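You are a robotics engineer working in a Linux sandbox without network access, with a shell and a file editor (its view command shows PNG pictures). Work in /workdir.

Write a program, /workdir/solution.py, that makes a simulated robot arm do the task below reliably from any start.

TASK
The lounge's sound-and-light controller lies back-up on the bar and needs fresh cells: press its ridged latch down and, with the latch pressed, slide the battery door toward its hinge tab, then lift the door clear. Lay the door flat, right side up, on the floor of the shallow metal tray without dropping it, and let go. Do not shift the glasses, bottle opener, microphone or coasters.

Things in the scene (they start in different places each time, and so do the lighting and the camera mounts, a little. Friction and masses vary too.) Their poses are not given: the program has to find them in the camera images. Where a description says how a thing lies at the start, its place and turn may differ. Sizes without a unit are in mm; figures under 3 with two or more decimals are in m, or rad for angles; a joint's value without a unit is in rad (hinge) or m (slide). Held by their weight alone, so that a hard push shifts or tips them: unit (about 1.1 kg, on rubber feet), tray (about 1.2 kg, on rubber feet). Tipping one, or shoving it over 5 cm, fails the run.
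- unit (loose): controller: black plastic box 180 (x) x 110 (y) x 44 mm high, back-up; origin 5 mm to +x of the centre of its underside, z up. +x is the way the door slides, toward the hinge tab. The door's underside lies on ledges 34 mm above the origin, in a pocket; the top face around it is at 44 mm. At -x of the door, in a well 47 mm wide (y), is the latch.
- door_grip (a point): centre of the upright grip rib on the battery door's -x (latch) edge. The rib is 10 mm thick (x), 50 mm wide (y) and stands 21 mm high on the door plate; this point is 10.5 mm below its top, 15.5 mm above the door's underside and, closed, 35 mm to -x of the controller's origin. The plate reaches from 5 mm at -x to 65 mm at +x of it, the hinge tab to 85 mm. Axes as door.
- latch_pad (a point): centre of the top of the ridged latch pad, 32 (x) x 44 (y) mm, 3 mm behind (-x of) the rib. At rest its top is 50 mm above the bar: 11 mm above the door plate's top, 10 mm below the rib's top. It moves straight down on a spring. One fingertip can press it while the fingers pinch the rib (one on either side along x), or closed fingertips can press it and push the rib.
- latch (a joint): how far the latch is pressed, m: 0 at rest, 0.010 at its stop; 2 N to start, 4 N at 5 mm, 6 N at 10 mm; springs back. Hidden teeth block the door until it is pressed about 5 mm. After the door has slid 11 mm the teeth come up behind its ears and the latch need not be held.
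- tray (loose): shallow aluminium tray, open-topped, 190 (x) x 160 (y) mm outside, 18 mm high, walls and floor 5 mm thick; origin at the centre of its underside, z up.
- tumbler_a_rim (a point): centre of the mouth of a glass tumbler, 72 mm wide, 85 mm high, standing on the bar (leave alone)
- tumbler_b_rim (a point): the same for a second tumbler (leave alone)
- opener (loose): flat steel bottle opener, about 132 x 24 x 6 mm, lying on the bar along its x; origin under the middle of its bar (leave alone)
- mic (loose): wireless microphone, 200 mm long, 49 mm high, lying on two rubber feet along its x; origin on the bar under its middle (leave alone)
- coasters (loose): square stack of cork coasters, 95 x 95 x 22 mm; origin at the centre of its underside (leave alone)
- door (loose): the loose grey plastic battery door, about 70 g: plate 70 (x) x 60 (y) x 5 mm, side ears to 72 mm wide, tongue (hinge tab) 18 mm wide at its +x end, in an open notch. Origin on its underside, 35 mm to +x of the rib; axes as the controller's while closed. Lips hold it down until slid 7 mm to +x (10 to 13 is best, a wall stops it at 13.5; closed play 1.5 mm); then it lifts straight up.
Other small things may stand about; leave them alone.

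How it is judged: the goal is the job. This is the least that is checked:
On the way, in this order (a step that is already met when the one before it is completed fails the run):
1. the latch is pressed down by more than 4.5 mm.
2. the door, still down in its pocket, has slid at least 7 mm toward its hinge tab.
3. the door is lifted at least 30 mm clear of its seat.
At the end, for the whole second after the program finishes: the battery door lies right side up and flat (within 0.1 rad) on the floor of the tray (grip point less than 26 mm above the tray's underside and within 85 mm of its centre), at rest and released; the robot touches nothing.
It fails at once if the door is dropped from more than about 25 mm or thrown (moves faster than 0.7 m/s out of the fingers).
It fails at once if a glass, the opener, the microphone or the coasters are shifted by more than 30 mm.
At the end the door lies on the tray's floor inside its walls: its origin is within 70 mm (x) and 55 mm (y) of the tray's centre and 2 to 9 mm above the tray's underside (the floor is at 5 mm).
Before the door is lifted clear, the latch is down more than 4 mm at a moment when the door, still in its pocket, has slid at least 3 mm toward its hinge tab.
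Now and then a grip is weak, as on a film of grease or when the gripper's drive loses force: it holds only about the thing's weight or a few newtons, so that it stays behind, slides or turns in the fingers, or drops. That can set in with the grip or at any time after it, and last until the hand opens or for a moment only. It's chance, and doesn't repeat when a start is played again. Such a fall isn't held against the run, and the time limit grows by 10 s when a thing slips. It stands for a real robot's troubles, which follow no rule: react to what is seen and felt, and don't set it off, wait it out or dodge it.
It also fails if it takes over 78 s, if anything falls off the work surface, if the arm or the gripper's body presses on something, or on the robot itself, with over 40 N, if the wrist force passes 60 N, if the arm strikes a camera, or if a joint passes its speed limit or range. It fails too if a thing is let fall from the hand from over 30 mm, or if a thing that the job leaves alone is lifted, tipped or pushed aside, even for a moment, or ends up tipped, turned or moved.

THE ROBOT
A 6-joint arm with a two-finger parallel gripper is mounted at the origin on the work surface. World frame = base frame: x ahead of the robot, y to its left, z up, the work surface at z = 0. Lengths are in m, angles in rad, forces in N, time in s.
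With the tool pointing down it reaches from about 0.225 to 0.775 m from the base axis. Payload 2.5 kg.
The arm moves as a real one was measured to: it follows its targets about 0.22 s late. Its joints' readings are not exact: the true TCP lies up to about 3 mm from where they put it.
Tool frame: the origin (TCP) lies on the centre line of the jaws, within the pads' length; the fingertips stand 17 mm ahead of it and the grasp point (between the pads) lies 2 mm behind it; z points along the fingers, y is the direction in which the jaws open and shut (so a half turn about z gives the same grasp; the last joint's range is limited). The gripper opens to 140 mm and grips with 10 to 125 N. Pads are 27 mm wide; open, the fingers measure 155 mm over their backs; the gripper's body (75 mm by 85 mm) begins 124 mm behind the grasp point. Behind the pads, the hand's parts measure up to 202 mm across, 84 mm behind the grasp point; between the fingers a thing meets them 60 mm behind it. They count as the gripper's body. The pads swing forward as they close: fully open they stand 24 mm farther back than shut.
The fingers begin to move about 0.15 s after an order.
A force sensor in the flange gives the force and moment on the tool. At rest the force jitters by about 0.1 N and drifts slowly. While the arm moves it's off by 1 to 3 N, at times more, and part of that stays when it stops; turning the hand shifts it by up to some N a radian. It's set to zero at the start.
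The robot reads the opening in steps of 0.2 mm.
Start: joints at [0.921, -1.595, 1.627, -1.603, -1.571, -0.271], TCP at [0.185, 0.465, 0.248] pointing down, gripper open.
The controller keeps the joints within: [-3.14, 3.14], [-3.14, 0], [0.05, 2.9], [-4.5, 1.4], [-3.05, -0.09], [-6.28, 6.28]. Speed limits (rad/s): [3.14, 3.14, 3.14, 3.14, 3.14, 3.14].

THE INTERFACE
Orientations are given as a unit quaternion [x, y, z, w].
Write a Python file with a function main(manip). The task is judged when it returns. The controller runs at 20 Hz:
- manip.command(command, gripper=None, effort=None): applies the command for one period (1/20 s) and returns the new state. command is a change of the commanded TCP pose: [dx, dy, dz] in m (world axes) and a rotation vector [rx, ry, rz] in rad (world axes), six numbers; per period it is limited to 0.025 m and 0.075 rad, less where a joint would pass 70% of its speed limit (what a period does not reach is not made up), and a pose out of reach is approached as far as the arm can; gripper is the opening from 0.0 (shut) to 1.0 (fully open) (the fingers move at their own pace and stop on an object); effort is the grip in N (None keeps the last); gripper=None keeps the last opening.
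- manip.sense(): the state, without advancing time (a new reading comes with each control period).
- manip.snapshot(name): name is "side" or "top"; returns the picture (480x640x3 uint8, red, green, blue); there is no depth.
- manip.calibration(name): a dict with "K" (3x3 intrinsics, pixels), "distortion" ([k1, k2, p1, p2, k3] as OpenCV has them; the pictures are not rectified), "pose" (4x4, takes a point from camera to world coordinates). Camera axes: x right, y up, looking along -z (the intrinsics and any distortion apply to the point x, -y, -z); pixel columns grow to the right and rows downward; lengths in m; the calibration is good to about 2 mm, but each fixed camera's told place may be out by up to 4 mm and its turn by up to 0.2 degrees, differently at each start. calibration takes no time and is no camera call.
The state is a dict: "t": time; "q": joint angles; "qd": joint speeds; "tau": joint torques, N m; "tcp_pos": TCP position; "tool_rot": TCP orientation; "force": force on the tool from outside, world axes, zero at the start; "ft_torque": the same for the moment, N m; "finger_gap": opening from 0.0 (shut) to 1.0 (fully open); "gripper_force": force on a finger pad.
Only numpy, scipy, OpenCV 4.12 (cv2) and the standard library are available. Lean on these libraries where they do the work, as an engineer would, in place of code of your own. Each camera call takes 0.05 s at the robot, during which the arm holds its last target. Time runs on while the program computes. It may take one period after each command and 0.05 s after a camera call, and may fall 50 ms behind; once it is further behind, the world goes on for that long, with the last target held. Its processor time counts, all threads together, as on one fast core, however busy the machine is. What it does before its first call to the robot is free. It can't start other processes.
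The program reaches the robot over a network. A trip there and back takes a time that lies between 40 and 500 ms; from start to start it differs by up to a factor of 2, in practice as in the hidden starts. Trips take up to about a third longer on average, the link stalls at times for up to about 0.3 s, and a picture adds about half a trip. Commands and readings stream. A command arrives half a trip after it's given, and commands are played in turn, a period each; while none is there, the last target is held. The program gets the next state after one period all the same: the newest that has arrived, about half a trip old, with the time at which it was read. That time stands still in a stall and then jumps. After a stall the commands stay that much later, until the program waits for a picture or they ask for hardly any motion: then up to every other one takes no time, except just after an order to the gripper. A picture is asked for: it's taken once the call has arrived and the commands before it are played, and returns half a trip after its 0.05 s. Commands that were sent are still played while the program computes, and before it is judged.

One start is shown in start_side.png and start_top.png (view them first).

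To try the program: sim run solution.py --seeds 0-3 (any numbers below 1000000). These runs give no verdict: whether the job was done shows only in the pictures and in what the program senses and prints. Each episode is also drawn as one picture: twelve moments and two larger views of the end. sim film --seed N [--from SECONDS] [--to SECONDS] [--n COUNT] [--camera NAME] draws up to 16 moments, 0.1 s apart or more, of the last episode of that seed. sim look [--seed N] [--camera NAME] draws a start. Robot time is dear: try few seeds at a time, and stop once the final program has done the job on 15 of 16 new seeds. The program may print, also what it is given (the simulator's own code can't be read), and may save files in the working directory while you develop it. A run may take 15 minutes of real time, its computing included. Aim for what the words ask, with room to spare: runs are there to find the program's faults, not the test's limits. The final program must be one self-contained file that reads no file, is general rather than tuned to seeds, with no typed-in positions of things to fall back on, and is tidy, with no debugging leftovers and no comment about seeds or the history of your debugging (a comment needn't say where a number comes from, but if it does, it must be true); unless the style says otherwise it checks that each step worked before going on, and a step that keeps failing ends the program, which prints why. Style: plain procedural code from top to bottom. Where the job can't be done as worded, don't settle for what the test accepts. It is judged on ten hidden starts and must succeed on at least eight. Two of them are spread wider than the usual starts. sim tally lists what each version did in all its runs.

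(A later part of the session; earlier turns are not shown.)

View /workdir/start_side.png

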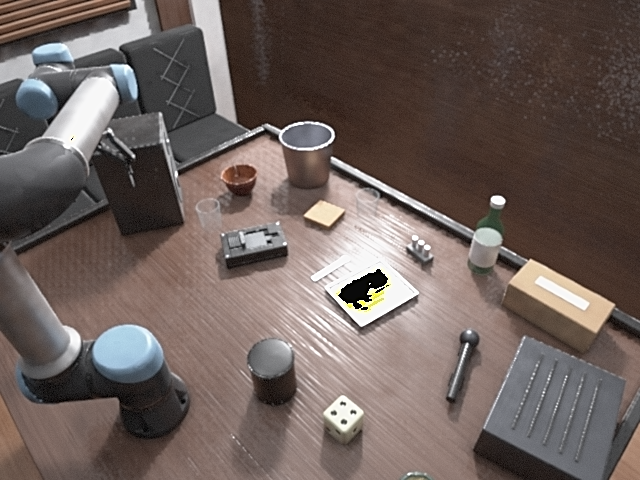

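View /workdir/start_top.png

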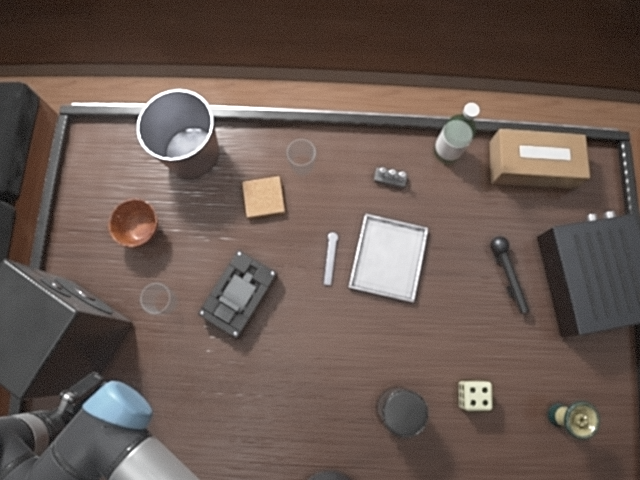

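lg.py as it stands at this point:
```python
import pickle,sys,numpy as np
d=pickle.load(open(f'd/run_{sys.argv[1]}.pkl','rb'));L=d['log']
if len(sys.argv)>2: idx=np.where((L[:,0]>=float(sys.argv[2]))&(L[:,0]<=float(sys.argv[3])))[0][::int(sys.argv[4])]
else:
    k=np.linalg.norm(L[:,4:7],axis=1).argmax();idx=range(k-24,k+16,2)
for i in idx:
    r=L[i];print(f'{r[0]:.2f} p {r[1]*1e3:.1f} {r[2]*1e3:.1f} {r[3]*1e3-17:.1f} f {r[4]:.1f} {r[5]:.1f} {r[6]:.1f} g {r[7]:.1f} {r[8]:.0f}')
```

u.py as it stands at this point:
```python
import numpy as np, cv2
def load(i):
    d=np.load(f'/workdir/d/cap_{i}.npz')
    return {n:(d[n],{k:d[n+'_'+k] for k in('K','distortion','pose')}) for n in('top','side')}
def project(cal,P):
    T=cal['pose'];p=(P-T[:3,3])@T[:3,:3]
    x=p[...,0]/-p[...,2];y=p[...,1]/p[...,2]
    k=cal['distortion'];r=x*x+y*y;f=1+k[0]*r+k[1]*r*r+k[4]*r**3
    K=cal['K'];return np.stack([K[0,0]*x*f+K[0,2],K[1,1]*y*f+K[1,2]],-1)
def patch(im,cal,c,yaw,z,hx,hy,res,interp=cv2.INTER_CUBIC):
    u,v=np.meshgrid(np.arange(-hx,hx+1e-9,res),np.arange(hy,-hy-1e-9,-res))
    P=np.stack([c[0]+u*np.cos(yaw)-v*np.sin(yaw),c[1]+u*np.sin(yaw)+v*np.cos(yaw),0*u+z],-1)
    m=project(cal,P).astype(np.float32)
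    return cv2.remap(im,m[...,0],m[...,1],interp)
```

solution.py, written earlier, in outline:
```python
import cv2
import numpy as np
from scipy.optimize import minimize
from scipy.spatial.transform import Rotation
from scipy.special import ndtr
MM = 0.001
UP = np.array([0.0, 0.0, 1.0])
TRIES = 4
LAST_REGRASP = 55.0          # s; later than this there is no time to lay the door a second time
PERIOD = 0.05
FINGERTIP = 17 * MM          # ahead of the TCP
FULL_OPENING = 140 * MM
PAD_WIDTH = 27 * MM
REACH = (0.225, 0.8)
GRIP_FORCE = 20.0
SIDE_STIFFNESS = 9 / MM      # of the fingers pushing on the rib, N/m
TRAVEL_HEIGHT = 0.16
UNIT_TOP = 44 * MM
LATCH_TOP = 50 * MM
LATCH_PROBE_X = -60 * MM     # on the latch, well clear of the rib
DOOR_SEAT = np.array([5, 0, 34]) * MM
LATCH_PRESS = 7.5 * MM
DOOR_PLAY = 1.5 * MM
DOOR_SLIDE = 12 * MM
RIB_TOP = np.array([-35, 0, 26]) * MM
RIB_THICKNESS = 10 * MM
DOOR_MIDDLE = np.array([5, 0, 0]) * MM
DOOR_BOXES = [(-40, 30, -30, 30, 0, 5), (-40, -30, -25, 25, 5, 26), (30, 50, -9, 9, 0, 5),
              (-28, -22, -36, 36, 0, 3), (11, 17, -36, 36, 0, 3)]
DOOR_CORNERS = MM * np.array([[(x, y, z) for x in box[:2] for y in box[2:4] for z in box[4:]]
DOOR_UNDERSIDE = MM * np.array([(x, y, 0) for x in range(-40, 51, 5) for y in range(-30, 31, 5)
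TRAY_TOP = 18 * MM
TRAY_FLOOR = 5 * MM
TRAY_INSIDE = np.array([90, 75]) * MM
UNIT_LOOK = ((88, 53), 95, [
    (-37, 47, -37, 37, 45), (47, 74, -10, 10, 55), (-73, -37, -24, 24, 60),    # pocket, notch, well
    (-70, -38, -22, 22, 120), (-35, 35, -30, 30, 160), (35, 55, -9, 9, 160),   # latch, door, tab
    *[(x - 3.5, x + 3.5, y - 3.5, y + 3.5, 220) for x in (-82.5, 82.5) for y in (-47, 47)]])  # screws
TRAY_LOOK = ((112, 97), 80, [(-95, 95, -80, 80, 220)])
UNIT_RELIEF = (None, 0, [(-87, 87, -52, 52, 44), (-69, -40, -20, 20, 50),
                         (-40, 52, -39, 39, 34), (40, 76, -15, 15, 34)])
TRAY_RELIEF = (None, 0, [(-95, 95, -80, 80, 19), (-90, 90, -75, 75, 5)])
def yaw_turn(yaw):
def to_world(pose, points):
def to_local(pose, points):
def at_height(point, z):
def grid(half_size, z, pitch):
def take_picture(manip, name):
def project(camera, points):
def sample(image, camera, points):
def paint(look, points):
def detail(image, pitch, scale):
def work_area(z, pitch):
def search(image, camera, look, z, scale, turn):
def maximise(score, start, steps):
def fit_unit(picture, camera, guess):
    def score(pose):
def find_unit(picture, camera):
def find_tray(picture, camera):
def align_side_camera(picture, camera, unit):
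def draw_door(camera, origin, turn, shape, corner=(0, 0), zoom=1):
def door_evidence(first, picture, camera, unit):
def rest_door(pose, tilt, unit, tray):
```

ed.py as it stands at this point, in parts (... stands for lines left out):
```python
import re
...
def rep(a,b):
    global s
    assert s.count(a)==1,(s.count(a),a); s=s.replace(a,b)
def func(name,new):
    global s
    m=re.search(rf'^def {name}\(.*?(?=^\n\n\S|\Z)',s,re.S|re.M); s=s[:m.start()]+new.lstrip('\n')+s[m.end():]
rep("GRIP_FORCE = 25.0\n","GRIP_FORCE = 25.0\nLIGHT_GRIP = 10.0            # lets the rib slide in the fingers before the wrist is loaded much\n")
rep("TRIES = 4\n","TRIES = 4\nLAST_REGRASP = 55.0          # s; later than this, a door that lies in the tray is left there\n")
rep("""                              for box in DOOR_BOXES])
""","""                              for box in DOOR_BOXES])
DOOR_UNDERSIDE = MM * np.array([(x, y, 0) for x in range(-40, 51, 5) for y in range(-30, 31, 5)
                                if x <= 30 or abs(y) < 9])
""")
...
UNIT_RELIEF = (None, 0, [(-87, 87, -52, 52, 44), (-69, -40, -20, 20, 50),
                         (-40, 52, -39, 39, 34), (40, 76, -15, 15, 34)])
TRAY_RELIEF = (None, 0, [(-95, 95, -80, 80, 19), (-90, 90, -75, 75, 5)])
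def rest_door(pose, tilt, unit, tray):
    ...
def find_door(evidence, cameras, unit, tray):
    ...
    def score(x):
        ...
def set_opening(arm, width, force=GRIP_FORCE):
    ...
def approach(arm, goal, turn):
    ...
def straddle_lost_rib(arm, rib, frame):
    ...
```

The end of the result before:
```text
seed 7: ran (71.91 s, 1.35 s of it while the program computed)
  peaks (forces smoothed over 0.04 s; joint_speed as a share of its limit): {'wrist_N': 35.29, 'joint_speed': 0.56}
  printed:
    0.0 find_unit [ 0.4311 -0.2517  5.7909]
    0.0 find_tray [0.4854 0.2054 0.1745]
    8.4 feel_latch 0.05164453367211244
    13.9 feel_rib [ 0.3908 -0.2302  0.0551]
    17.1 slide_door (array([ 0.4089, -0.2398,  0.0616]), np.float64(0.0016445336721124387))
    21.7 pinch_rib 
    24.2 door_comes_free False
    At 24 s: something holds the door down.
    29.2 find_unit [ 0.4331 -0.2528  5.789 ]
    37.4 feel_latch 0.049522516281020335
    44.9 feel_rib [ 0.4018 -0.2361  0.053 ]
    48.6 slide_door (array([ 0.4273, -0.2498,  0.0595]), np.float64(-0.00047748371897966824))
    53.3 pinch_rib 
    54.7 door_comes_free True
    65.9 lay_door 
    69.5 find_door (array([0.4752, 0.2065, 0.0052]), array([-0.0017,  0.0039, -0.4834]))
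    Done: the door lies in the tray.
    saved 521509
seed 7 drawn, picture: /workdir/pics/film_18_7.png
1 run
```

```bash
cd /workdir; python3 lg.py 521509; python3 lg.py 521509 21.5 25.5 5; sed -n '/^# -* motion/,$p' solution.py
```

```text
64.22 p 450.2 224.4 19.0 f 0.5 -0.1 -0.4 g 8.8 22
64.33 p 450.2 224.4 18.5 f 0.1 -0.3 -0.8 g 8.8 22
64.42 p 450.2 224.4 18.0 f 0.9 -0.1 -0.4 g 8.8 22
64.53 p 450.2 224.4 17.4 f 0.4 -0.4 -0.2 g 8.8 22
64.63 p 450.2 224.4 16.9 f 0.0 -0.5 -0.3 g 8.8 22
64.73 p 450.2 224.4 16.4 f 0.4 -0.7 -0.5 g 8.8 22
64.83 p 450.2 224.4 16.0 f 0.1 -0.5 -0.5 g 8.8 22
64.93 p 450.2 224.4 15.5 f -0.7 -0.4 3.9 g 8.8 22
65.03 p 450.5 224.5 15.4 f -2.6 -1.2 11.4 g 8.8 23
65.13 p 450.8 224.6 15.3 f -4.1 -1.5 17.8 g 8.8 23
65.22 p 451.0 224.6 15.2 f -5.6 -1.7 24.5 g 8.8 24
65.31 p 451.2 224.7 15.1 f -6.5 -1.8 30.1 g 8.8 25
65.43 p 451.5 224.8 15.0 f -7.7 -2.1 34.7 g 8.8 25
65.51 p 451.4 224.7 15.2 f -3.5 -0.7 22.3 g 8.8 24
65.62 p 451.2 224.7 15.4 f 1.9 -0.0 7.8 g 8.8 22
65.73 p 450.9 224.5 15.4 f 1.4 -0.4 4.9 g 8.8 22
65.83 p 450.7 224.5 15.5 f 1.2 -0.4 3.7 g 8.8 22
65.92 p 450.6 224.5 15.5 f 1.0 -0.3 3.3 g 8.8 22
66.03 p 450.6 224.4 15.5 f 0.8 -0.4 3.4 g 8.8 22
66.13 p 450.6 224.5 15.5 f 0.9 -0.6 3.0 g 8.8 22
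21.52 p 408.9 -239.9 46.8 f -1.5 0.6 4.2 g 20.0 2
21.77 p 408.7 -239.8 46.8 f -2.8 1.2 5.9 g 8.7 22
22.01 p 408.7 -239.8 46.8 f -2.9 1.4 5.8 g 8.7 22
22.26 p 408.7 -239.8 46.8 f -2.6 1.3 5.5 g 8.7 22
22.52 p 408.7 -239.8 47.9 f -2.1 1.1 3.1 g 8.7 22
22.76 p 408.3 -239.3 49.7 f 0.6 -0.5 -11.1 g 8.7 21
23.02 p 408.2 -239.2 50.6 f 0.4 -0.4 -11.5 g 8.7 21
23.26 p 408.2 -239.2 50.7 f 0.3 -0.5 -11.6 g 8.7 21
23.51 p 408.2 -239.2 50.7 f 0.3 -0.3 -12.0 g 8.7 21
23.76 p 408.2 -239.2 50.0 f 0.6 -0.2 -11.1 g 8.7 21
23.99 p 408.6 -239.6 48.2 f -2.6 1.9 2.4 g 8.7 22
24.24 p 408.6 -239.6 46.8 f -3.0 2.2 3.5 g 8.7 22
24.51 p 408.7 -239.7 46.8 f -4.4 3.4 7.2 g 8.7 22
24.76 p 409.5 -240.3 47.2 f 3.2 -2.0 3.8 g 23.6 2
25.01 p 409.5 -240.3 47.2 f 3.5 -2.1 3.6 g 23.6 2
25.27 p 408.8 -239.8 56.8 f -0.4 -0.2 -1.0 g 23.7 0
# ------------------------------------------------------------------------------------ motion

def fingertips(arm):
    state = arm["state"]
    return state["tcp_pos"] + Rotation.from_quat(state["tool_rot"]).apply(FINGERTIP * UP)


def adopt_reading(arm):
    """Take the place where the hand is as the one it was sent to."""
    arm["target"], arm["turn"] = fingertips(arm), Rotation.from_quat(arm["state"]["tool_rot"])


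def step(arm, target=None, turn=None):
    """Command the fingertips to a place and the tool to a turn for one period."""
    target = arm["target"] if target is None else target
    turn = arm["turn"] if turn is None else turn
    shift = target - turn.apply(FINGERTIP * UP) - arm["target"] + arm["turn"].apply(FINGERTIP * UP)
    twist = (turn * arm["turn"].inv()).as_rotvec()
    arm["state"] = arm["manip"].command([*shift, *twist])
    arm["target"], arm["turn"] = target, turn


def set_opening(arm, width):
    arm["state"] = arm["manip"].command([0.0] * 6, width / FULL_OPENING, GRIP_FORCE)
    arm["closing"] = width == 0


def opening(arm):
    return arm["state"]["finger_gap"] * FULL_OPENING


def holds_door(arm):
    return opening(arm) > RIB_THICKNESS / 2


def wait_for(arm, condition, seconds):
    for _ in range(round(seconds / PERIOD)):
        step(arm)
        if condition():
            return True
    return False


def settle(arm, tolerance=0.6 * MM):
    """Wait until the hand rests at its target; False if it doesn't get there."""
    return wait_for(arm, lambda: np.linalg.norm(fingertips(arm) - arm["target"]) < tolerance
                    and np.abs(arm["state"]["qd"]).max() < 0.008, 2.0)


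def mean_force(arm):
    forces = []
    for _ in range(4):
        step(arm)
        forces.append(arm["state"]["force"])
    return np.mean(forces, axis=0)


def tool_turn(arm, frame, jaws_along):
    """The nearest turn of the tool that points down a frame's z with the jaws along its x or y."""
    first = 0 if jaws_along == "y" else 90
    turns = [frame * Rotation.from_euler("xz", [180, yaw], degrees=True) for yaw in (first, first + 180)]
    return min(turns, key=lambda turn: (turn * arm["turn"].inv()).magnitude())


def move(arm, goal, turn=None, speed=0.4, carrying=False):
    """Send the fingertips smoothly along a line. The arm follows late: this doesn't wait for it."""
    start, start_turn = arm["target"], arm["turn"]
    twist = np.zeros(3) if turn is None else (turn * start_turn.inv()).as_rotvec()
    length, angle = np.linalg.norm(goal - start), np.linalg.norm(twist)
    wrist_angle = angle + length / 0.3    # the wrist also makes up for the base's turn
    seconds = max(np.pi / 2 * max(length / speed, angle / 1.3, wrist_angle / 1.8), np.sqrt(4 * length))
    for phase in np.linspace(0, np.pi, int(seconds / PERIOD) + 2)[1:]:
        share = (1 - np.cos(phase)) / 2
        step(arm, start + share * (goal - start), Rotation.from_rotvec(share * twist) * start_turn)
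        if carrying and not holds_door(arm):
            raise RuntimeError("the door slipped out of the fingers")


def approach(arm, goal, turn):
    """Cross over everything on the bar and come down to rest at a free place."""
    move(arm, at_height(goal, TRAVEL_HEIGHT), turn)
    for _ in range(2):
        move(arm, goal, turn, speed=0.2)
        if settle(arm):
            return
        adopt_reading(arm)
    raise RuntimeError("the hand did not get to its place")


def feel(arm, direction, distance, speed, limit):
    """Creep until something resists with `limit` N, and stop.

    The target is never let far ahead of the readings, which bounds the force when the link is
    slow. Returns the places passed and the resistance at each, or None if nothing was met.
    """
    rest, start = mean_force(arm), arm["target"]
    places, forces = [], []
    for _ in range(round((2 * distance / speed + 2) / PERIOD)):
        ahead = (arm["target"] - fingertips(arm)) @ direction
        advance = ahead < 0.7 * speed and (arm["target"] - start) @ direction < distance
        step(arm, arm["target"] + advance * speed * PERIOD * direction)
        places.append(fingertips(arm))
        forces.append((rest - arm["state"]["force"]) @ direction)
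        if forces[-1] > limit:
            return np.array(places), np.array(forces)
        if (places[-1] - start) @ direction > distance - 0.5 * MM:
            break
    return None


# -------------------------------------------------------------------------------- the job's steps

def feel_latch(arm, unit):
    """The height of the latch's top in the arm's readings."""
    set_opening(arm, 0.0)
    approach(arm, to_world(unit, [LATCH_PROBE_X, 0, LATCH_TOP + 7 * MM]),
             tool_turn(arm, yaw_turn(unit[2]), "y"))
    touch = feel(arm, -UP, 14 * MM, 6 * MM, 2.5)
    if touch is None:
        raise RuntimeError("the latch was not felt")
    places, forces = touch

    # The latch gives way at 2 N and stiffens by 0.4 N/mm: find the height at which that begins.
    heights = places[:, 2]
    tops = np.arange(heights.min() + 0.1 * MM, heights.max(), 0.1 * MM)
    misfits = [np.var(forces - (heights < top) * (2 + 0.4 * (top - heights) / MM)) for top in tops]
    if not len(tops) or abs(tops[np.argmin(misfits)] - LATCH_TOP) > 6 * MM:
        raise RuntimeError("what the fingers touched is not the latch")
    return tops[np.argmin(misfits)]


def feel_rib(arm, forward, latch_top):
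    """Where the fingertips are when, just above the latch, they hold the door against the teeth."""
    move(arm, at_height(arm["target"], latch_top + 3.5 * MM))
    settle(arm)
    rest = mean_force(arm)
    touch = feel(arm, forward, 28 * MM, 5 * MM, 2.5)
    if touch is None:
        raise RuntimeError("the rib was not felt")

    # The hand runs on a little and may nudge the controller, so the last contact is what counts.
    contact, clear = None, touch[0][-1] - 3.5 * MM * forward
    for _ in range(round(2.0 / PERIOD)):
        step(arm, clear)
        push = (rest - arm["state"]["force"]) @ forward
        if push > 2.5:
            contact = fingertips(arm) - push / SIDE_STIFFNESS * forward
        if np.linalg.norm(fingertips(arm) - clear) < 0.6 * MM:
            break
    if contact is None:
        raise RuntimeError("the rib was not felt")
    return contact


def slide_door(arm, unit):
    """Press the latch and push the door open.

    Returns the place of the rib's top, and how much too high the arm reads its fingertips.
    """
    forward = yaw_turn(unit[2]).apply([1, 0, 0])
    latch_top = feel_latch(arm, unit)
    contact = feel_rib(arm, forward, latch_top)

    rest = mean_force(arm)
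    move(arm, at_height(arm["target"], latch_top - LATCH_PRESS), speed=0.03)
    settle(arm, 1 * MM)
    if (mean_force(arm) - rest)[2] < 3.0:
        raise RuntimeError("the latch did not go down")

    # The fingers drag on the latch and so stay about 1 mm behind their target.
    end = at_height(contact + (DOOR_SLIDE - DOOR_PLAY) * forward, arm["target"][2])
    move(arm, end + 1 * MM * forward, speed=0.02)
    if not settle(arm, 1.5 * MM):
        raise RuntimeError("the door did not slide")
    move(arm, end - 1 * MM * forward)
    move(arm, at_height(arm["target"], latch_top + 22 * MM))
    rib = at_height(end + (PAD_WIDTH + RIB_THICKNESS) / 2 * forward, latch_top + 10 * MM)
    return rib, latch_top - LATCH_TOP


def straddle_seated_rib(arm, rib, frame):
    """Put a finger on either side of the rib of the door in its pocket, whose place was felt."""
    set_opening(arm, 20 * MM)
    move(arm, at_height(rib, arm["target"][2]), tool_turn(arm, frame, "x"))
    move(arm, rib + 6 * MM * UP, speed=0.2)
    settle(arm)
    move(arm, rib - 15 * MM * UP, speed=0.04)
    if not settle(arm, 1 * MM):
        raise RuntimeError("the fingers did not get down beside the rib")


def straddle_lost_rib(arm, rib, frame, doubt):
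    """Come back to a door that slipped, and feel the way down beside its rib.

    `doubt` is how far the rib's height may be out.
    """
    down = frame.apply(-UP)
    set_opening(arm, 32 * MM)
    approach(arm, rib - (3 * MM + doubt) * down, tool_turn(arm, frame, "x"))
    touch = feel(arm, down, 18 * MM + 2 * doubt, 3.5 * MM, 5.0)
    if touch is not None:
        move(arm, touch[0][-1] - 1.5 * MM * down)
        settle(arm)


def pinch_rib(arm):
    for _ in range(2):
        set_opening(arm, 0.0)
        firm = wait_for(arm, lambda: opening(arm) < RIB_THICKNESS + 2 * MM
                        and arm["state"]["gripper_force"] > 0.7 * GRIP_FORCE, 1.5)
        if not holds_door(arm) or opening(arm) > 2 * RIB_THICKNESS:
            raise RuntimeError("the fingers missed the rib")
        if firm:
            return
        print("The grip is weak: taking hold again.")
        set_opening(arm, 20 * MM)
        wait_for(arm, lambda: opening(arm) > 18 * MM, 1.5)
    raise RuntimeError("the grip stays weak")


def door_comes_free(arm):
    """Lift a little; if the lips hold the door down, the controller's weight is felt."""
    rest, start = mean_force(arm), arm["target"]
    move(arm, start + 5 * MM * UP, speed=0.015)
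    settle(arm, 1.5 * MM)
    if (rest - mean_force(arm))[2] < 7.0:
        return True
    move(arm, start, speed=0.015)
    settle(arm, 1.5 * MM)
    return False


def lay_door(arm, frame, tray):
    """Lift the door clear, carry it level to the middle of the tray and lower it to the floor."""
    level = yaw_turn(frame.as_euler("xyz")[2])
    height = DOOR_SEAT[2] + 70 * MM
    spot = at_height(tray, height) + level.apply(at_height(RIB_TOP - DOOR_MIDDLE, 0))
    move(arm, arm["target"] + 15 * MM * UP, speed=0.05, carrying=True)
    move(arm, at_height(arm["target"], height), speed=0.15, carrying=True)
    move(arm, spot, tool_turn(arm, level, "x"), speed=0.25, carrying=True)

    # High enough for a door that has slid down to the very fingertips.
    move(arm, at_height(spot, TRAY_FLOOR + RIB_TOP[2] + 4 * MM), speed=0.15, carrying=True)
    settle(arm)
    touch = feel(arm, -UP, RIB_TOP[2] + 4 * MM, 5 * MM, 3.0) if holds_door(arm) else None
    if touch is not None:
        move(arm, touch[0][-1] - 0.3 * MM * UP)
        settle(arm)
    if not holds_door(arm):
        raise RuntimeError("the door slipped out of the fingers")
    if touch is None:
        raise RuntimeError("the tray's floor was not felt")


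def let_go_and_withdraw(arm, home, home_turn):
    """Release what is held and go back to the start, out of the cameras' way."""
    if arm["closing"]:
        width = opening(arm) + 15 * MM
        set_opening(arm, width)
        if not wait_for(arm, lambda: opening(arm) > width - 10 * MM, 3.0):
            raise RuntimeError("the fingers do not open")
    move(arm, at_height(arm["target"], TRAVEL_HEIGHT), speed=0.25)
    move(arm, home, home_turn)
    if not settle(arm, 3 * MM):
        adopt_reading(arm)


def lies_in_tray(origin, frame, tray):
    corners = to_local(tray, frame.apply(DOOR_CORNERS.reshape(-1, 3)) + origin)
    return bool((np.abs(corners[:, :2]) < TRAY_INSIDE).all() and frame.apply(UP)[2] > np.cos(0.35))


def lies_in_pocket(origin, frame, unit):
    offset = to_local(unit, origin) - DOOR_SEAT - [DOOR_SLIDE, 0, 0]
    return bool(np.linalg.norm(offset) < 4 * MM and (frame * yaw_turn(-unit[2])).magnitude() < 0.15)


def do_job(manip):
    arm = {"manip": manip, "state": manip.sense(), "closing": False}
    adopt_reading(arm)
    home, home_turn = arm["target"], arm["turn"]

    cameras = {name: {key: np.asarray(value) for key, value in manip.calibration(name).items()}
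               for name in ("top", "side")}
    first = {name: take_picture(manip, name) for name in cameras}
    unit = first_unit = find_unit(first["top"], cameras["top"])
    tray = find_tray(first["top"], cameras["top"])
    cameras["side"] = align_side_camera(first["side"], cameras["side"], unit)

    door = "shut"    # then "slid" in its pocket, "loose" anywhere else, "laid" in the tray
    for _ in range(TRIES):
        try:
            if door == "shut":
                rib, height_error = slide_door(arm, unit)
                door, frame, doubt = "slid", yaw_turn(unit[2]), 0.0
                straddle_seated_rib(arm, rib, frame)
            else:
                straddle_lost_rib(arm, rib, frame, doubt)
            pinch_rib(arm)
            if not door_comes_free(arm):
                door = "shut" if door == "slid" else door
                raise RuntimeError("something holds the door down")
            lay_door(arm, frame, tray)
            door = "laid"
        except RuntimeError as error:
            trouble = str(error)
            print(f"At {arm['state']['t']:.0f} s: {trouble}.")
        let_go_and_withdraw(arm, home, home_turn)

        # See how things lie now.
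        pictures = {name: take_picture(manip, name) for name in cameras}
        if door == "shut":
            unit = find_unit(pictures["top"], cameras["top"])
            continue
        evidence = {name: door_evidence(first[name], pictures[name], cameras[name], first_unit)
                    for name in cameras}
        origin, seen = find_door(evidence, cameras, unit, tray, only_at_tray=door == "laid")
        late = arm["state"]["t"] > LAST_REGRASP
        if lies_in_tray(origin, seen, tray) and (door == "laid" or late):
            print("Done: the door lies in the tray" + ("." if door == "laid" else ", where it fell."))
            return
        if door == "laid":
            trouble = "the door does not seem to lie flat in the tray"
            if late:
                raise RuntimeError(trouble)
            print(f"At {arm['state']['t']:.0f} s: {trouble}.")
        if seen.apply(UP)[2] < np.cos(0.8):
            raise RuntimeError("the door leans too steeply to be picked up")
        if door != "slid" or not lies_in_pocket(origin, seen, unit):
            door, rib = "loose", origin + seen.apply(RIB_TOP) + height_error * UP
            tilted = seen.apply(UP)[2] < np.cos(0.15)
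            frame = seen if tilted else yaw_turn(seen.as_euler("xyz")[2])
            doubt = 6 * MM if tilted or origin[2] > TRAY_TOP else 2 * MM
    raise RuntimeError(f"no success in {TRIES} tries; in the last, {trouble}")


def main(manip):
    cv2.setNumThreads(1)
    try:
        do_job(manip)
    except RuntimeError as error:
        print(f"Stopped: {error}.")
```

```bash
cd /workdir; cat > ed4.py <<'E'
exec(open('ed.py').read().split('rep("GRIP_FORCE')[0])
rep("RIB_TOP[2] + 4 * MM, 5 * MM, 3.0)","RIB_TOP[2] + 4 * MM, 4 * MM, 3.0)")
rep('''whose place was felt."""''','''whose place was felt.

    Returns the force read while the hand hung free.
    """''')
rep('''    settle(arm)
    move(arm, rib - 15 * MM * UP, speed=0.04)
''','''    settle(arm)
    free_force = mean_force(arm)
    move(arm, rib - 15 * MM * UP, speed=0.04)
''')
rep('''did not get down beside the rib")
''','''did not get down beside the rib")
    return free_force
''')
rep("`doubt` is how far the rib's height may be out.","`doubt` is how far the rib's height may be out. Returns the force read while the hand hung free.")
rep('''    touch = feel(arm, down, 18''','''    free_force = mean_force(arm)
    touch = feel(arm, down, 18''')
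rep('''1.5 * MM * down)
        settle(arm)
''','''1.5 * MM * down)
        settle(arm)
    return free_force
''')
rep("def door_comes_free(arm):","def door_comes_free(arm, free_force):")
rep('''    rest, start = mean_force(arm), arm["target"]
    move(arm, start + 5''','''    start = arm["target"]
    move(arm, start + 5''')
rep("(rest - mean_force(arm))[2] < 7.0","(free_force - mean_force(arm))[2] < 5.5")
rep("                straddle_seated_rib(arm","                free_force = straddle_seated_rib(arm")
rep("                straddle_lost_rib(arm","                free_force = straddle_lost_rib(arm")
rep("not door_comes_free(arm)","not door_comes_free(arm, free_force)")
open('solution.py','w').write(s)
E
python3 ed4.py; sim run solution.py --seeds 1000-1007
cat > ends.py <<'E'
import cv2,glob,sys,numpy as np,os
o=[]
for s in range(int(sys.argv[1]),int(sys.argv[2])+1):
    im=cv2.imread(max(glob.glob(f'pics/film_*_{s}.png'),key=os.path.getmtime))
    a=np.hstack([im[675+110:675+350,110:520],im[675+130:675+370,600+130:600+480]]);a=cv2.resize(a,None,fx=1.3,fy=1.3,interpolation=cv2.INTER_CUBIC);cv2.putText(a,str(s),(5,20),0,.7,(0,255,255),2);o.append(a)
cv2.imwrite('d/a.png',np.vstack([np.hstack(o[i:i+2]) for i in range(0,len(o),2)]))
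E
python3 ends.py 1000 1007
```

View /workdir/d/a.png

```text
seed 1000: ran (42.58 s, 0.96 s of it while the program computed)
  peaks (forces smoothed over 0.04 s; joint_speed as a share of its limit): {'wrist_N': 18.81, 'joint_speed': 0.56}
  printed:
    Done: the door lies in the tray.
seed 1001: ran (40.97 s, 0.95 s of it while the program computed)
  peaks (forces smoothed over 0.04 s; joint_speed as a share of its limit): {'wrist_N': 25.43, 'joint_speed': 0.55}
  printed:
    Done: the door lies in the tray.
seed 1002: ran (38.74 s, 0.92 s of it while the program computed)
  peaks (forces smoothed over 0.04 s; joint_speed as a share of its limit): {'wrist_N': 15.31, 'joint_speed': 0.4}
  printed:
    Done: the door lies in the tray.
seed 1003: ran (60.28 s, 1.16 s of it while the program computed)
  peaks (forces smoothed over 0.04 s; joint_speed as a share of its limit): {'wrist_N': 27.26, 'joint_speed': 0.45}
  printed:
    At 24 s: the door slipped out of the fingers.
    Done: the door lies in the tray.
seed 1004: ran (38.59 s, 0.96 s of it while the program computed)
  peaks (forces smoothed over 0.04 s; joint_speed as a share of its limit): {'wrist_N': 13.26, 'joint_speed': 0.4}
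  printed:
    Done: the door lies in the tray.
seed 1005: ran (39.07 s, 1.0 s of it while the program computed)
  peaks (forces smoothed over 0.04 s; joint_speed as a share of its limit): {'wrist_N': 16.29, 'joint_speed': 0.43}
  printed:
    Done: the door lies in the tray.
seed 1006: ran (43.03 s, 0.98 s of it while the program computed)
  peaks (forces smoothed over 0.04 s; joint_speed as a share of its limit): {'wrist_N': 25.5, 'joint_speed': 0.52}
  printed:
    Done: the door lies in the tray.
seed 1007: ran (43.7 s, 0.92 s of it while the program computed)
  peaks (forces smoothed over 0.04 s; joint_speed as a share of its limit): {'wrist_N': 26.34, 'joint_speed': 0.51}
  printed:
    Done: the door lies in the tray.
seed 1000 drawn, picture: /workdir/pics/film_26_1000.png
seed 1001 drawn, picture: /workdir/pics/film_26_1001.png
seed 1002 drawn, picture: /workdir/pics/film_26_1002.png
seed 1003 drawn, picture: /workdir/pics/film_26_1003.png
seed 1004 drawn, picture: /workdir/pics/film_26_1004.png
seed 1005 drawn, picture: /workdir/pics/film_26_1005.png
seed 1006 drawn, picture: /workdir/pics/film_26_1006.png
seed 1007 drawn, picture: /workdir/pics/film_26_1007.png
8 run
```

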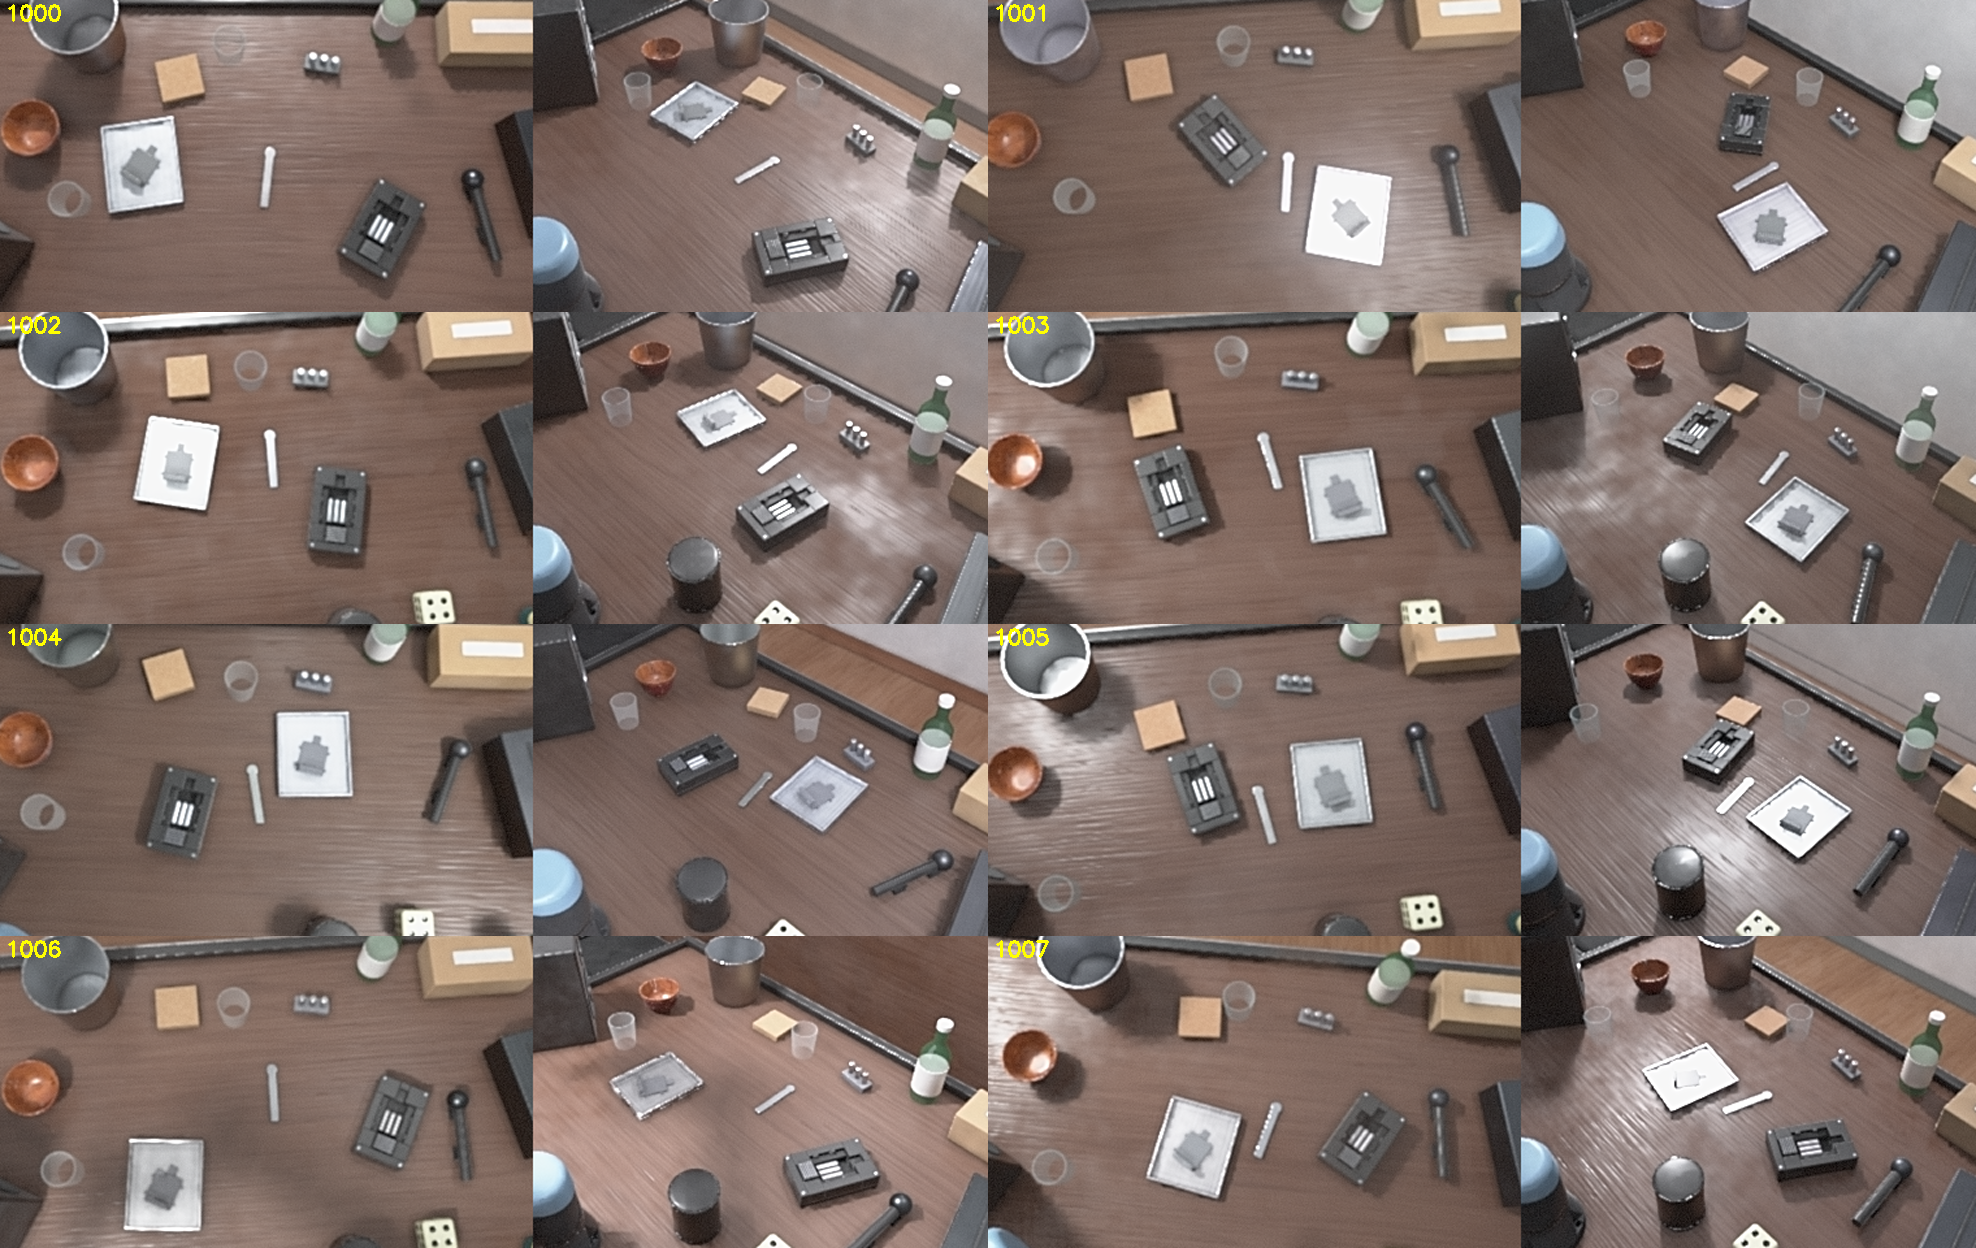

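```bash
cd /workdir; cat > t6.py <<'E'
from solution import *
from u import load
cal=load(3)['top'][1]
class M:
    def __init__(s,d): s.d=d
    def snapshot(s,n): return s.d
R=[]
for s in range(80):
    p=take_picture(M(cv2.imread(f'd/look_{s}_top.png')[...,::-1]),'top')
    _,g=search(p.mean(2),cal,UNIT_LOOK,UNIT_TOP,.009,2*np.pi);a,u=fit_unit(p,cal,g)
    b,t=search(p.min(2),cal,TRAY_LOOK,TRAY_TOP,.04,np.pi)
    R.append([s,a,*u[:2],(u[2]+np.pi)%(2*np.pi)-np.pi,b,*t[:2]])
R=np.array(R);np.set_printoptions(precision=2,suppress=True)
print(R.min(0),R.max(0),R[np.argsort(R[:,1])[:5]],R[np.argsort(R[:,5])[:3]],sep='\n')
E
python3 t6.py; sim tally | tail -3
```

```text
[ 0.    0.65  0.38 -0.32 -0.89  0.78  0.42 -0.29]
[79.    0.88  0.7   0.29  0.95  0.96  0.7   0.3 ]
[[39.    0.65  0.59 -0.22 -0.36  0.92  0.56  0.18]
 [35.    0.66  0.38 -0.32  0.81  0.91  0.59  0.08]
 [37.    0.72  0.54 -0.29  0.42  0.86  0.53  0.24]
 [61.    0.74  0.57 -0.14  0.42  0.81  0.46  0.17]
 [ 1.    0.75  0.54 -0.28  0.95  0.9   0.59  0.24]]
[[44.    0.77  0.49  0.05  0.81  0.78  0.54 -0.18]
 [38.    0.78  0.63  0.17  0.27  0.79  0.59 -0.09]
 [30.    0.83  0.49  0.09  0.2   0.8   0.62 -0.28]]
version 7, dev.py: 2 runs, on seeds 0-1; peak wrist force 21 N, highest fall 58 mm, largest shift of a thing to be left alone 2 mm
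version 8, dev.py: 1 runs, on seeds 7; peak wrist force 35 N, highest fall 2 mm, largest shift of a thing to be left alone 0 mm
version 9, solution.py as it stands: 8 runs, on seeds 1000-1007; peak wrist force 27 N, highest fall 0 mm, largest shift of a thing to be left alone 0 mm
```

```bash
cd /workdir; sim run solution.py --seeds 1008-1015 | grep -v drawn; python3 ends.py 1008 1015; sim tally
```

View /workdir/d/a.png

```text
seed 1008: ran (39.03 s, 1.03 s of it while the program computed)
  peaks (forces smoothed over 0.04 s; joint_speed as a share of its limit): {'wrist_N': 25.95, 'joint_speed': 0.43}
  printed:
    Done: the door lies in the tray.
seed 1009: ran (40.86 s, 0.97 s of it while the program computed)
  peaks (forces smoothed over 0.04 s; joint_speed as a share of its limit): {'wrist_N': 22.61, 'joint_speed': 0.46}
  printed:
    Done: the door lies in the tray.
seed 1010: ran (40.84 s, 1.0 s of it while the program computed)
  peaks (forces smoothed over 0.04 s; joint_speed as a share of its limit): {'wrist_N': 19.01, 'joint_speed': 0.43}
  printed:
    Done: the door lies in the tray.
seed 1011: ran (37.56 s, 0.96 s of it while the program computed)
  peaks (forces smoothed over 0.04 s; joint_speed as a share of its limit): {'wrist_N': 15.76, 'joint_speed': 0.5}
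  printed:
    Done: the door lies in the tray.
seed 1012: ran (38.5 s, 0.96 s of it while the program computed)
  peaks (forces smoothed over 0.04 s; joint_speed as a share of its limit): {'wrist_N': 27.51, 'joint_speed': 0.52}
  printed:
    Done: the door lies in the tray.
seed 1013: ran (55.28 s, 1.18 s of it while the program computed)
  peaks (forces smoothed over 0.04 s; joint_speed as a share of its limit): {'wrist_N': 14.44, 'joint_speed': 0.4}
  printed:
    At 23 s: the door slipped out of the fingers.
    Done: the door lies in the tray.
seed 1014: ran (43.35 s, 1.02 s of it while the program computed)
  peaks (forces smoothed over 0.04 s; joint_speed as a share of its limit): {'wrist_N': 25.84, 'joint_speed': 0.45}
  printed:
    Done: the door lies in the tray.
seed 1015: ran (44.07 s, 0.86 s of it while the program computed)
  peaks (forces smoothed over 0.04 s; joint_speed as a share of its limit): {'wrist_N': 28.0, 'joint_speed': 0.51}
  printed:
    Done: the door lies in the tray.
8 run
version 1, grab.py: 8 runs, on seeds 0-7; peak wrist force 0 N, highest fall 0 mm, largest shift of a thing to be left alone 0 mm
version 2, exp1.py: 2 runs, on seeds 0-1; peak wrist force 19 N, highest fall 0 mm, largest shift of a thing to be left alone 0 mm
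version 3, dev.py: 1 runs, on seeds 2; peak wrist force 58 N, highest fall 43 mm, largest shift of a thing to be left alone 0 mm
version 4, dev.py: 2 runs, on seeds 3-4; peak wrist force 38 N, highest fall 0 mm, largest shift of a thing to be left alone 0 mm
version 5, dev.py: 1 runs, on seeds 5; peak wrist force 22 N, highest fall 19 mm, largest shift of a thing to be left alone 0 mm
version 6, dev.py: 1 runs, on seeds 6; peak wrist force 20 N, highest fall 32 mm, largest shift of a thing to be left alone 0 mm
version 7, dev.py: 2 runs, on seeds 0-1; peak wrist force 21 N, highest fall 58 mm, largest shift of a thing to be left alone 2 mm
version 8, dev.py: 1 runs, on seeds 7; peak wrist force 35 N, highest fall 2 mm, largest shift of a thing to be left alone 0 mm
version 9, solution.py as it stands: 16 runs, on seeds 1000-1015; peak wrist force 28 N, highest fall 0 mm, largest shift of a thing to be left alone 0 mm
```

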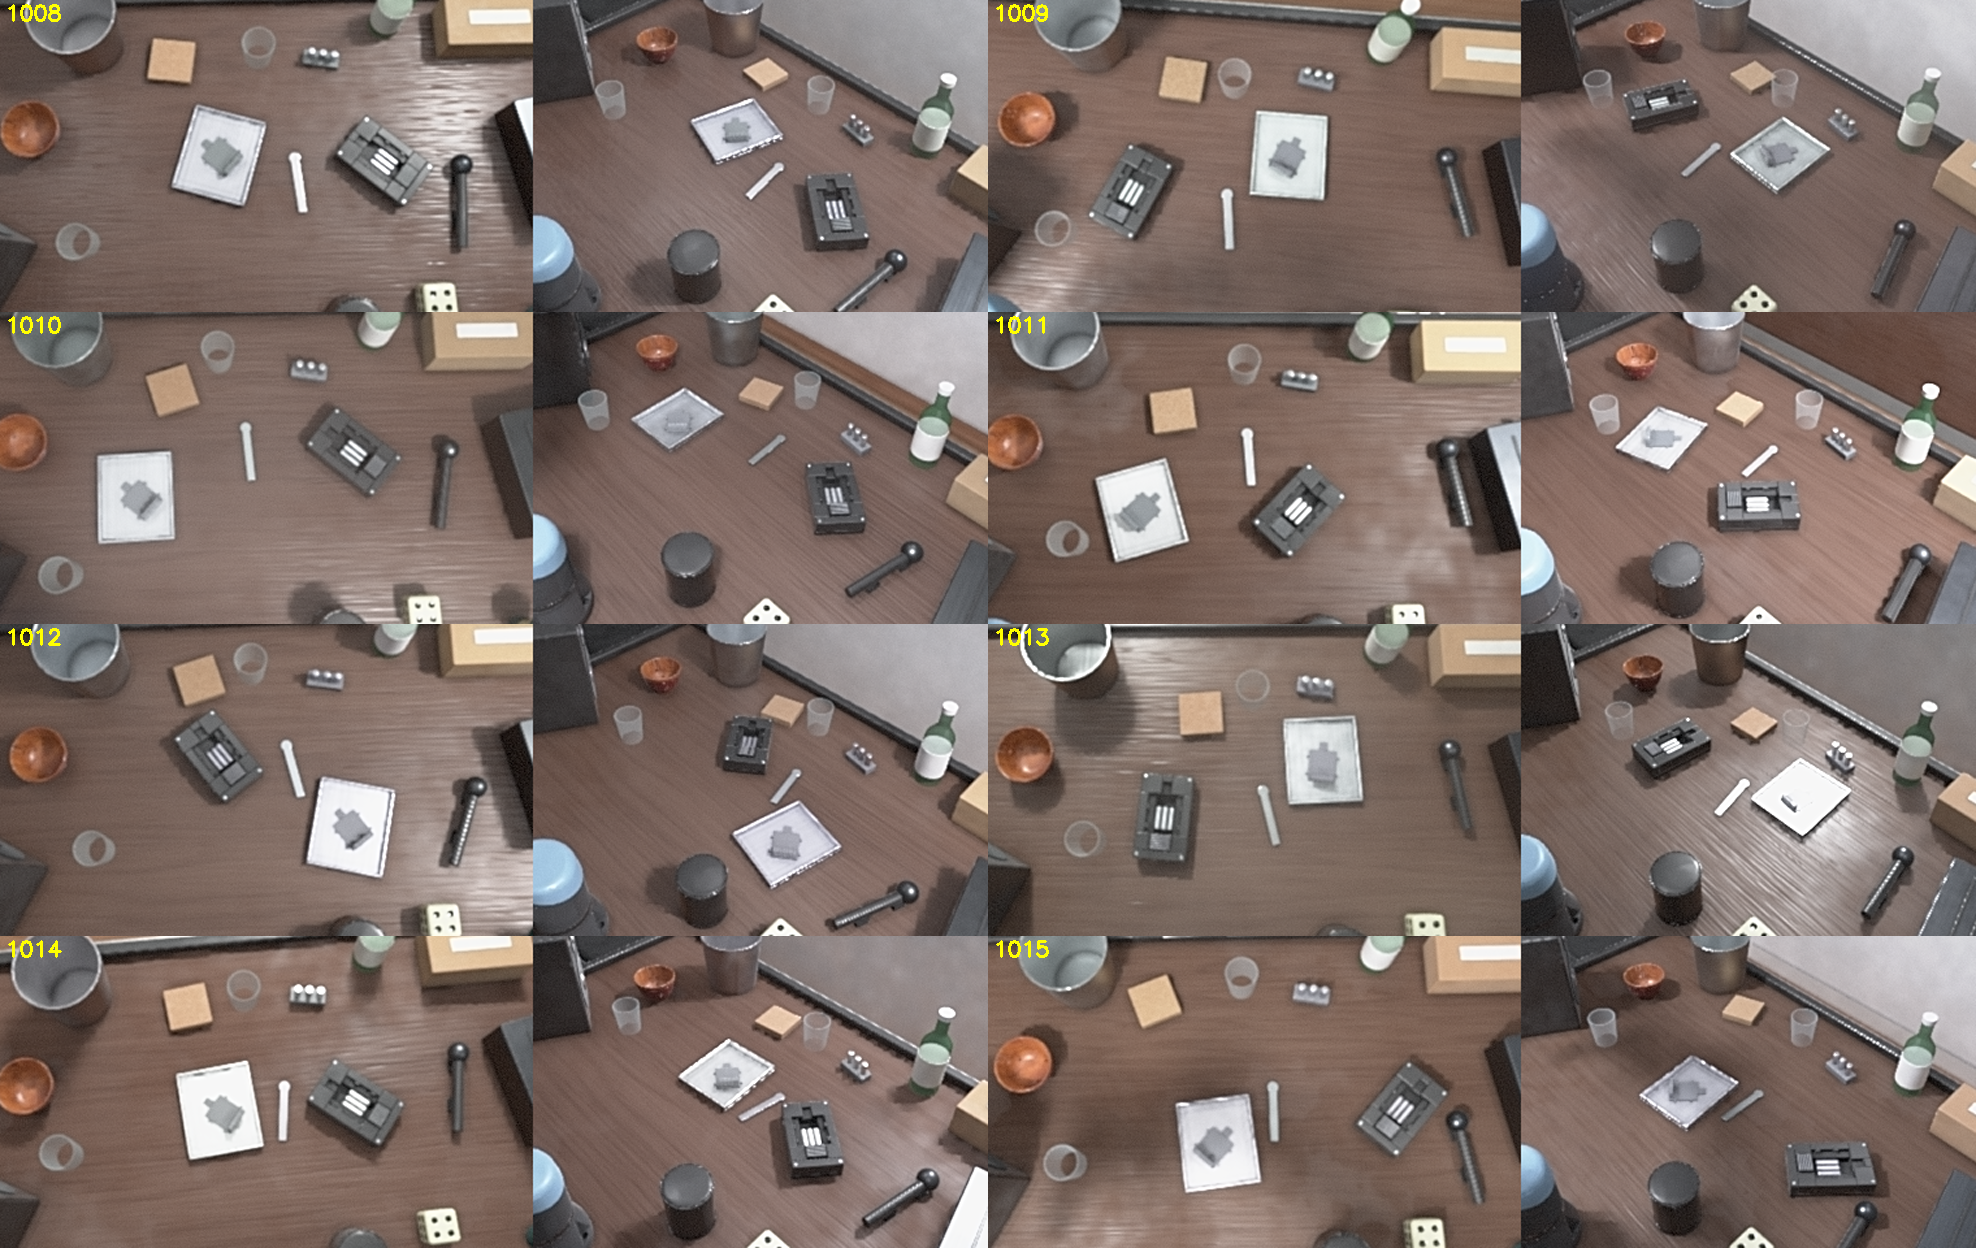

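```bash
cd /workdir; sed -n 1,66p solution.py; python3 - <<'E'
import re
s=open('solution.py').read()
print([n for n in re.findall(r'^(?:def )?(\w+)(?: =|\()',s,re.M) if len(re.findall(rf'\b{n}\b',s))<2], len(s.splitlines()), re.findall(r'seed|open\(|debug',s))
E
```

```text
"""Take the battery door off the controller and lay it in the tray.

The top camera finds the controller and the tray. The shut fingertips then feel for the latch and
the rib, press the latch and push the door open. The hand turns, pinches the rib and lays the door
in the tray. Afterwards both cameras look for the door; if it was lost, it is picked up again.

Positions of the hand are those of its fingertips. A "pose" is (x, y, yaw) on the bar.
"""
import cv2
import numpy as np
from scipy.optimize import minimize
from scipy.spatial.transform import Rotation
from scipy.special import ndtr

MM = 0.001
UP = np.array([0.0, 0.0, 1.0])
TRIES = 4
LAST_REGRASP = 55.0          # s; later than this there is no time to lay the door a second time

# Robot.
PERIOD = 0.05
FINGERTIP = 17 * MM          # ahead of the TCP
FULL_OPENING = 140 * MM
PAD_WIDTH = 27 * MM
REACH = (0.225, 0.8)
GRIP_FORCE = 20.0
SIDE_STIFFNESS = 9 / MM      # of the fingers pushing on the rib, N/m
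TRAVEL_HEIGHT = 0.16

# Controller, measured from the centre of its underside.
UNIT_TOP = 44 * MM
LATCH_TOP = 50 * MM
LATCH_PROBE_X = -60 * MM     # on the latch, well clear of the rib
DOOR_SEAT = np.array([5, 0, 34]) * MM
LATCH_PRESS = 7.5 * MM
DOOR_PLAY = 1.5 * MM
DOOR_SLIDE = 12 * MM

# Door, measured from its origin. Boxes are (x0, x1, y0, y1, z0, z1) in mm: plate, rib, tab, ears.
RIB_TOP = np.array([-35, 0, 26]) * MM
RIB_THICKNESS = 10 * MM
DOOR_MIDDLE = np.array([5, 0, 0]) * MM
DOOR_BOXES = [(-40, 30, -30, 30, 0, 5), (-40, -30, -25, 25, 5, 26), (30, 50, -9, 9, 0, 5),
              (-28, -22, -36, 36, 0, 3), (11, 17, -36, 36, 0, 3)]
DOOR_CORNERS = MM * np.array([[(x, y, z) for x in box[:2] for y in box[2:4] for z in box[4:]]
                              for box in DOOR_BOXES])
DOOR_UNDERSIDE = MM * np.array([(x, y, 0) for x in range(-40, 51, 5) for y in range(-30, 31, 5)
                                if x <= 30 or abs(y) < 9])

# Tray.
TRAY_TOP = 18 * MM
TRAY_FLOOR = 5 * MM
TRAY_INSIDE = np.array([90, 75]) * MM

# Looks from above: half size, ground grey, and patches (x0, x1, y0, y1, grey); lengths in mm.
UNIT_LOOK = ((88, 53), 95, [
    (-37, 47, -37, 37, 45), (47, 74, -10, 10, 55), (-73, -37, -24, 24, 60),    # pocket, notch, well
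    (-70, -38, -22, 22, 120), (-35, 35, -30, 30, 160), (35, 55, -9, 9, 160),   # latch, door, tab
    *[(x - 3.5, x + 3.5, y - 3.5, y + 3.5, 220) for x in (-82.5, 82.5) for y in (-47, 47)]])  # screws
TRAY_LOOK = ((112, 97), 80, [(-95, 95, -80, 80, 220)])

# Reliefs, in the same form, with heights for greys. They err on the side of leaving room.
UNIT_RELIEF = (None, 0, [(-87, 87, -52, 52, 44), (-69, -40, -20, 20, 50),
                         (-40, 52, -39, 39, 34), (40, 76, -15, 15, 34)])
TRAY_RELIEF = (None, 0, [(-95, 95, -80, 80, 19), (-90, 90, -75, 75, 5)])

['main'] 643 []
```

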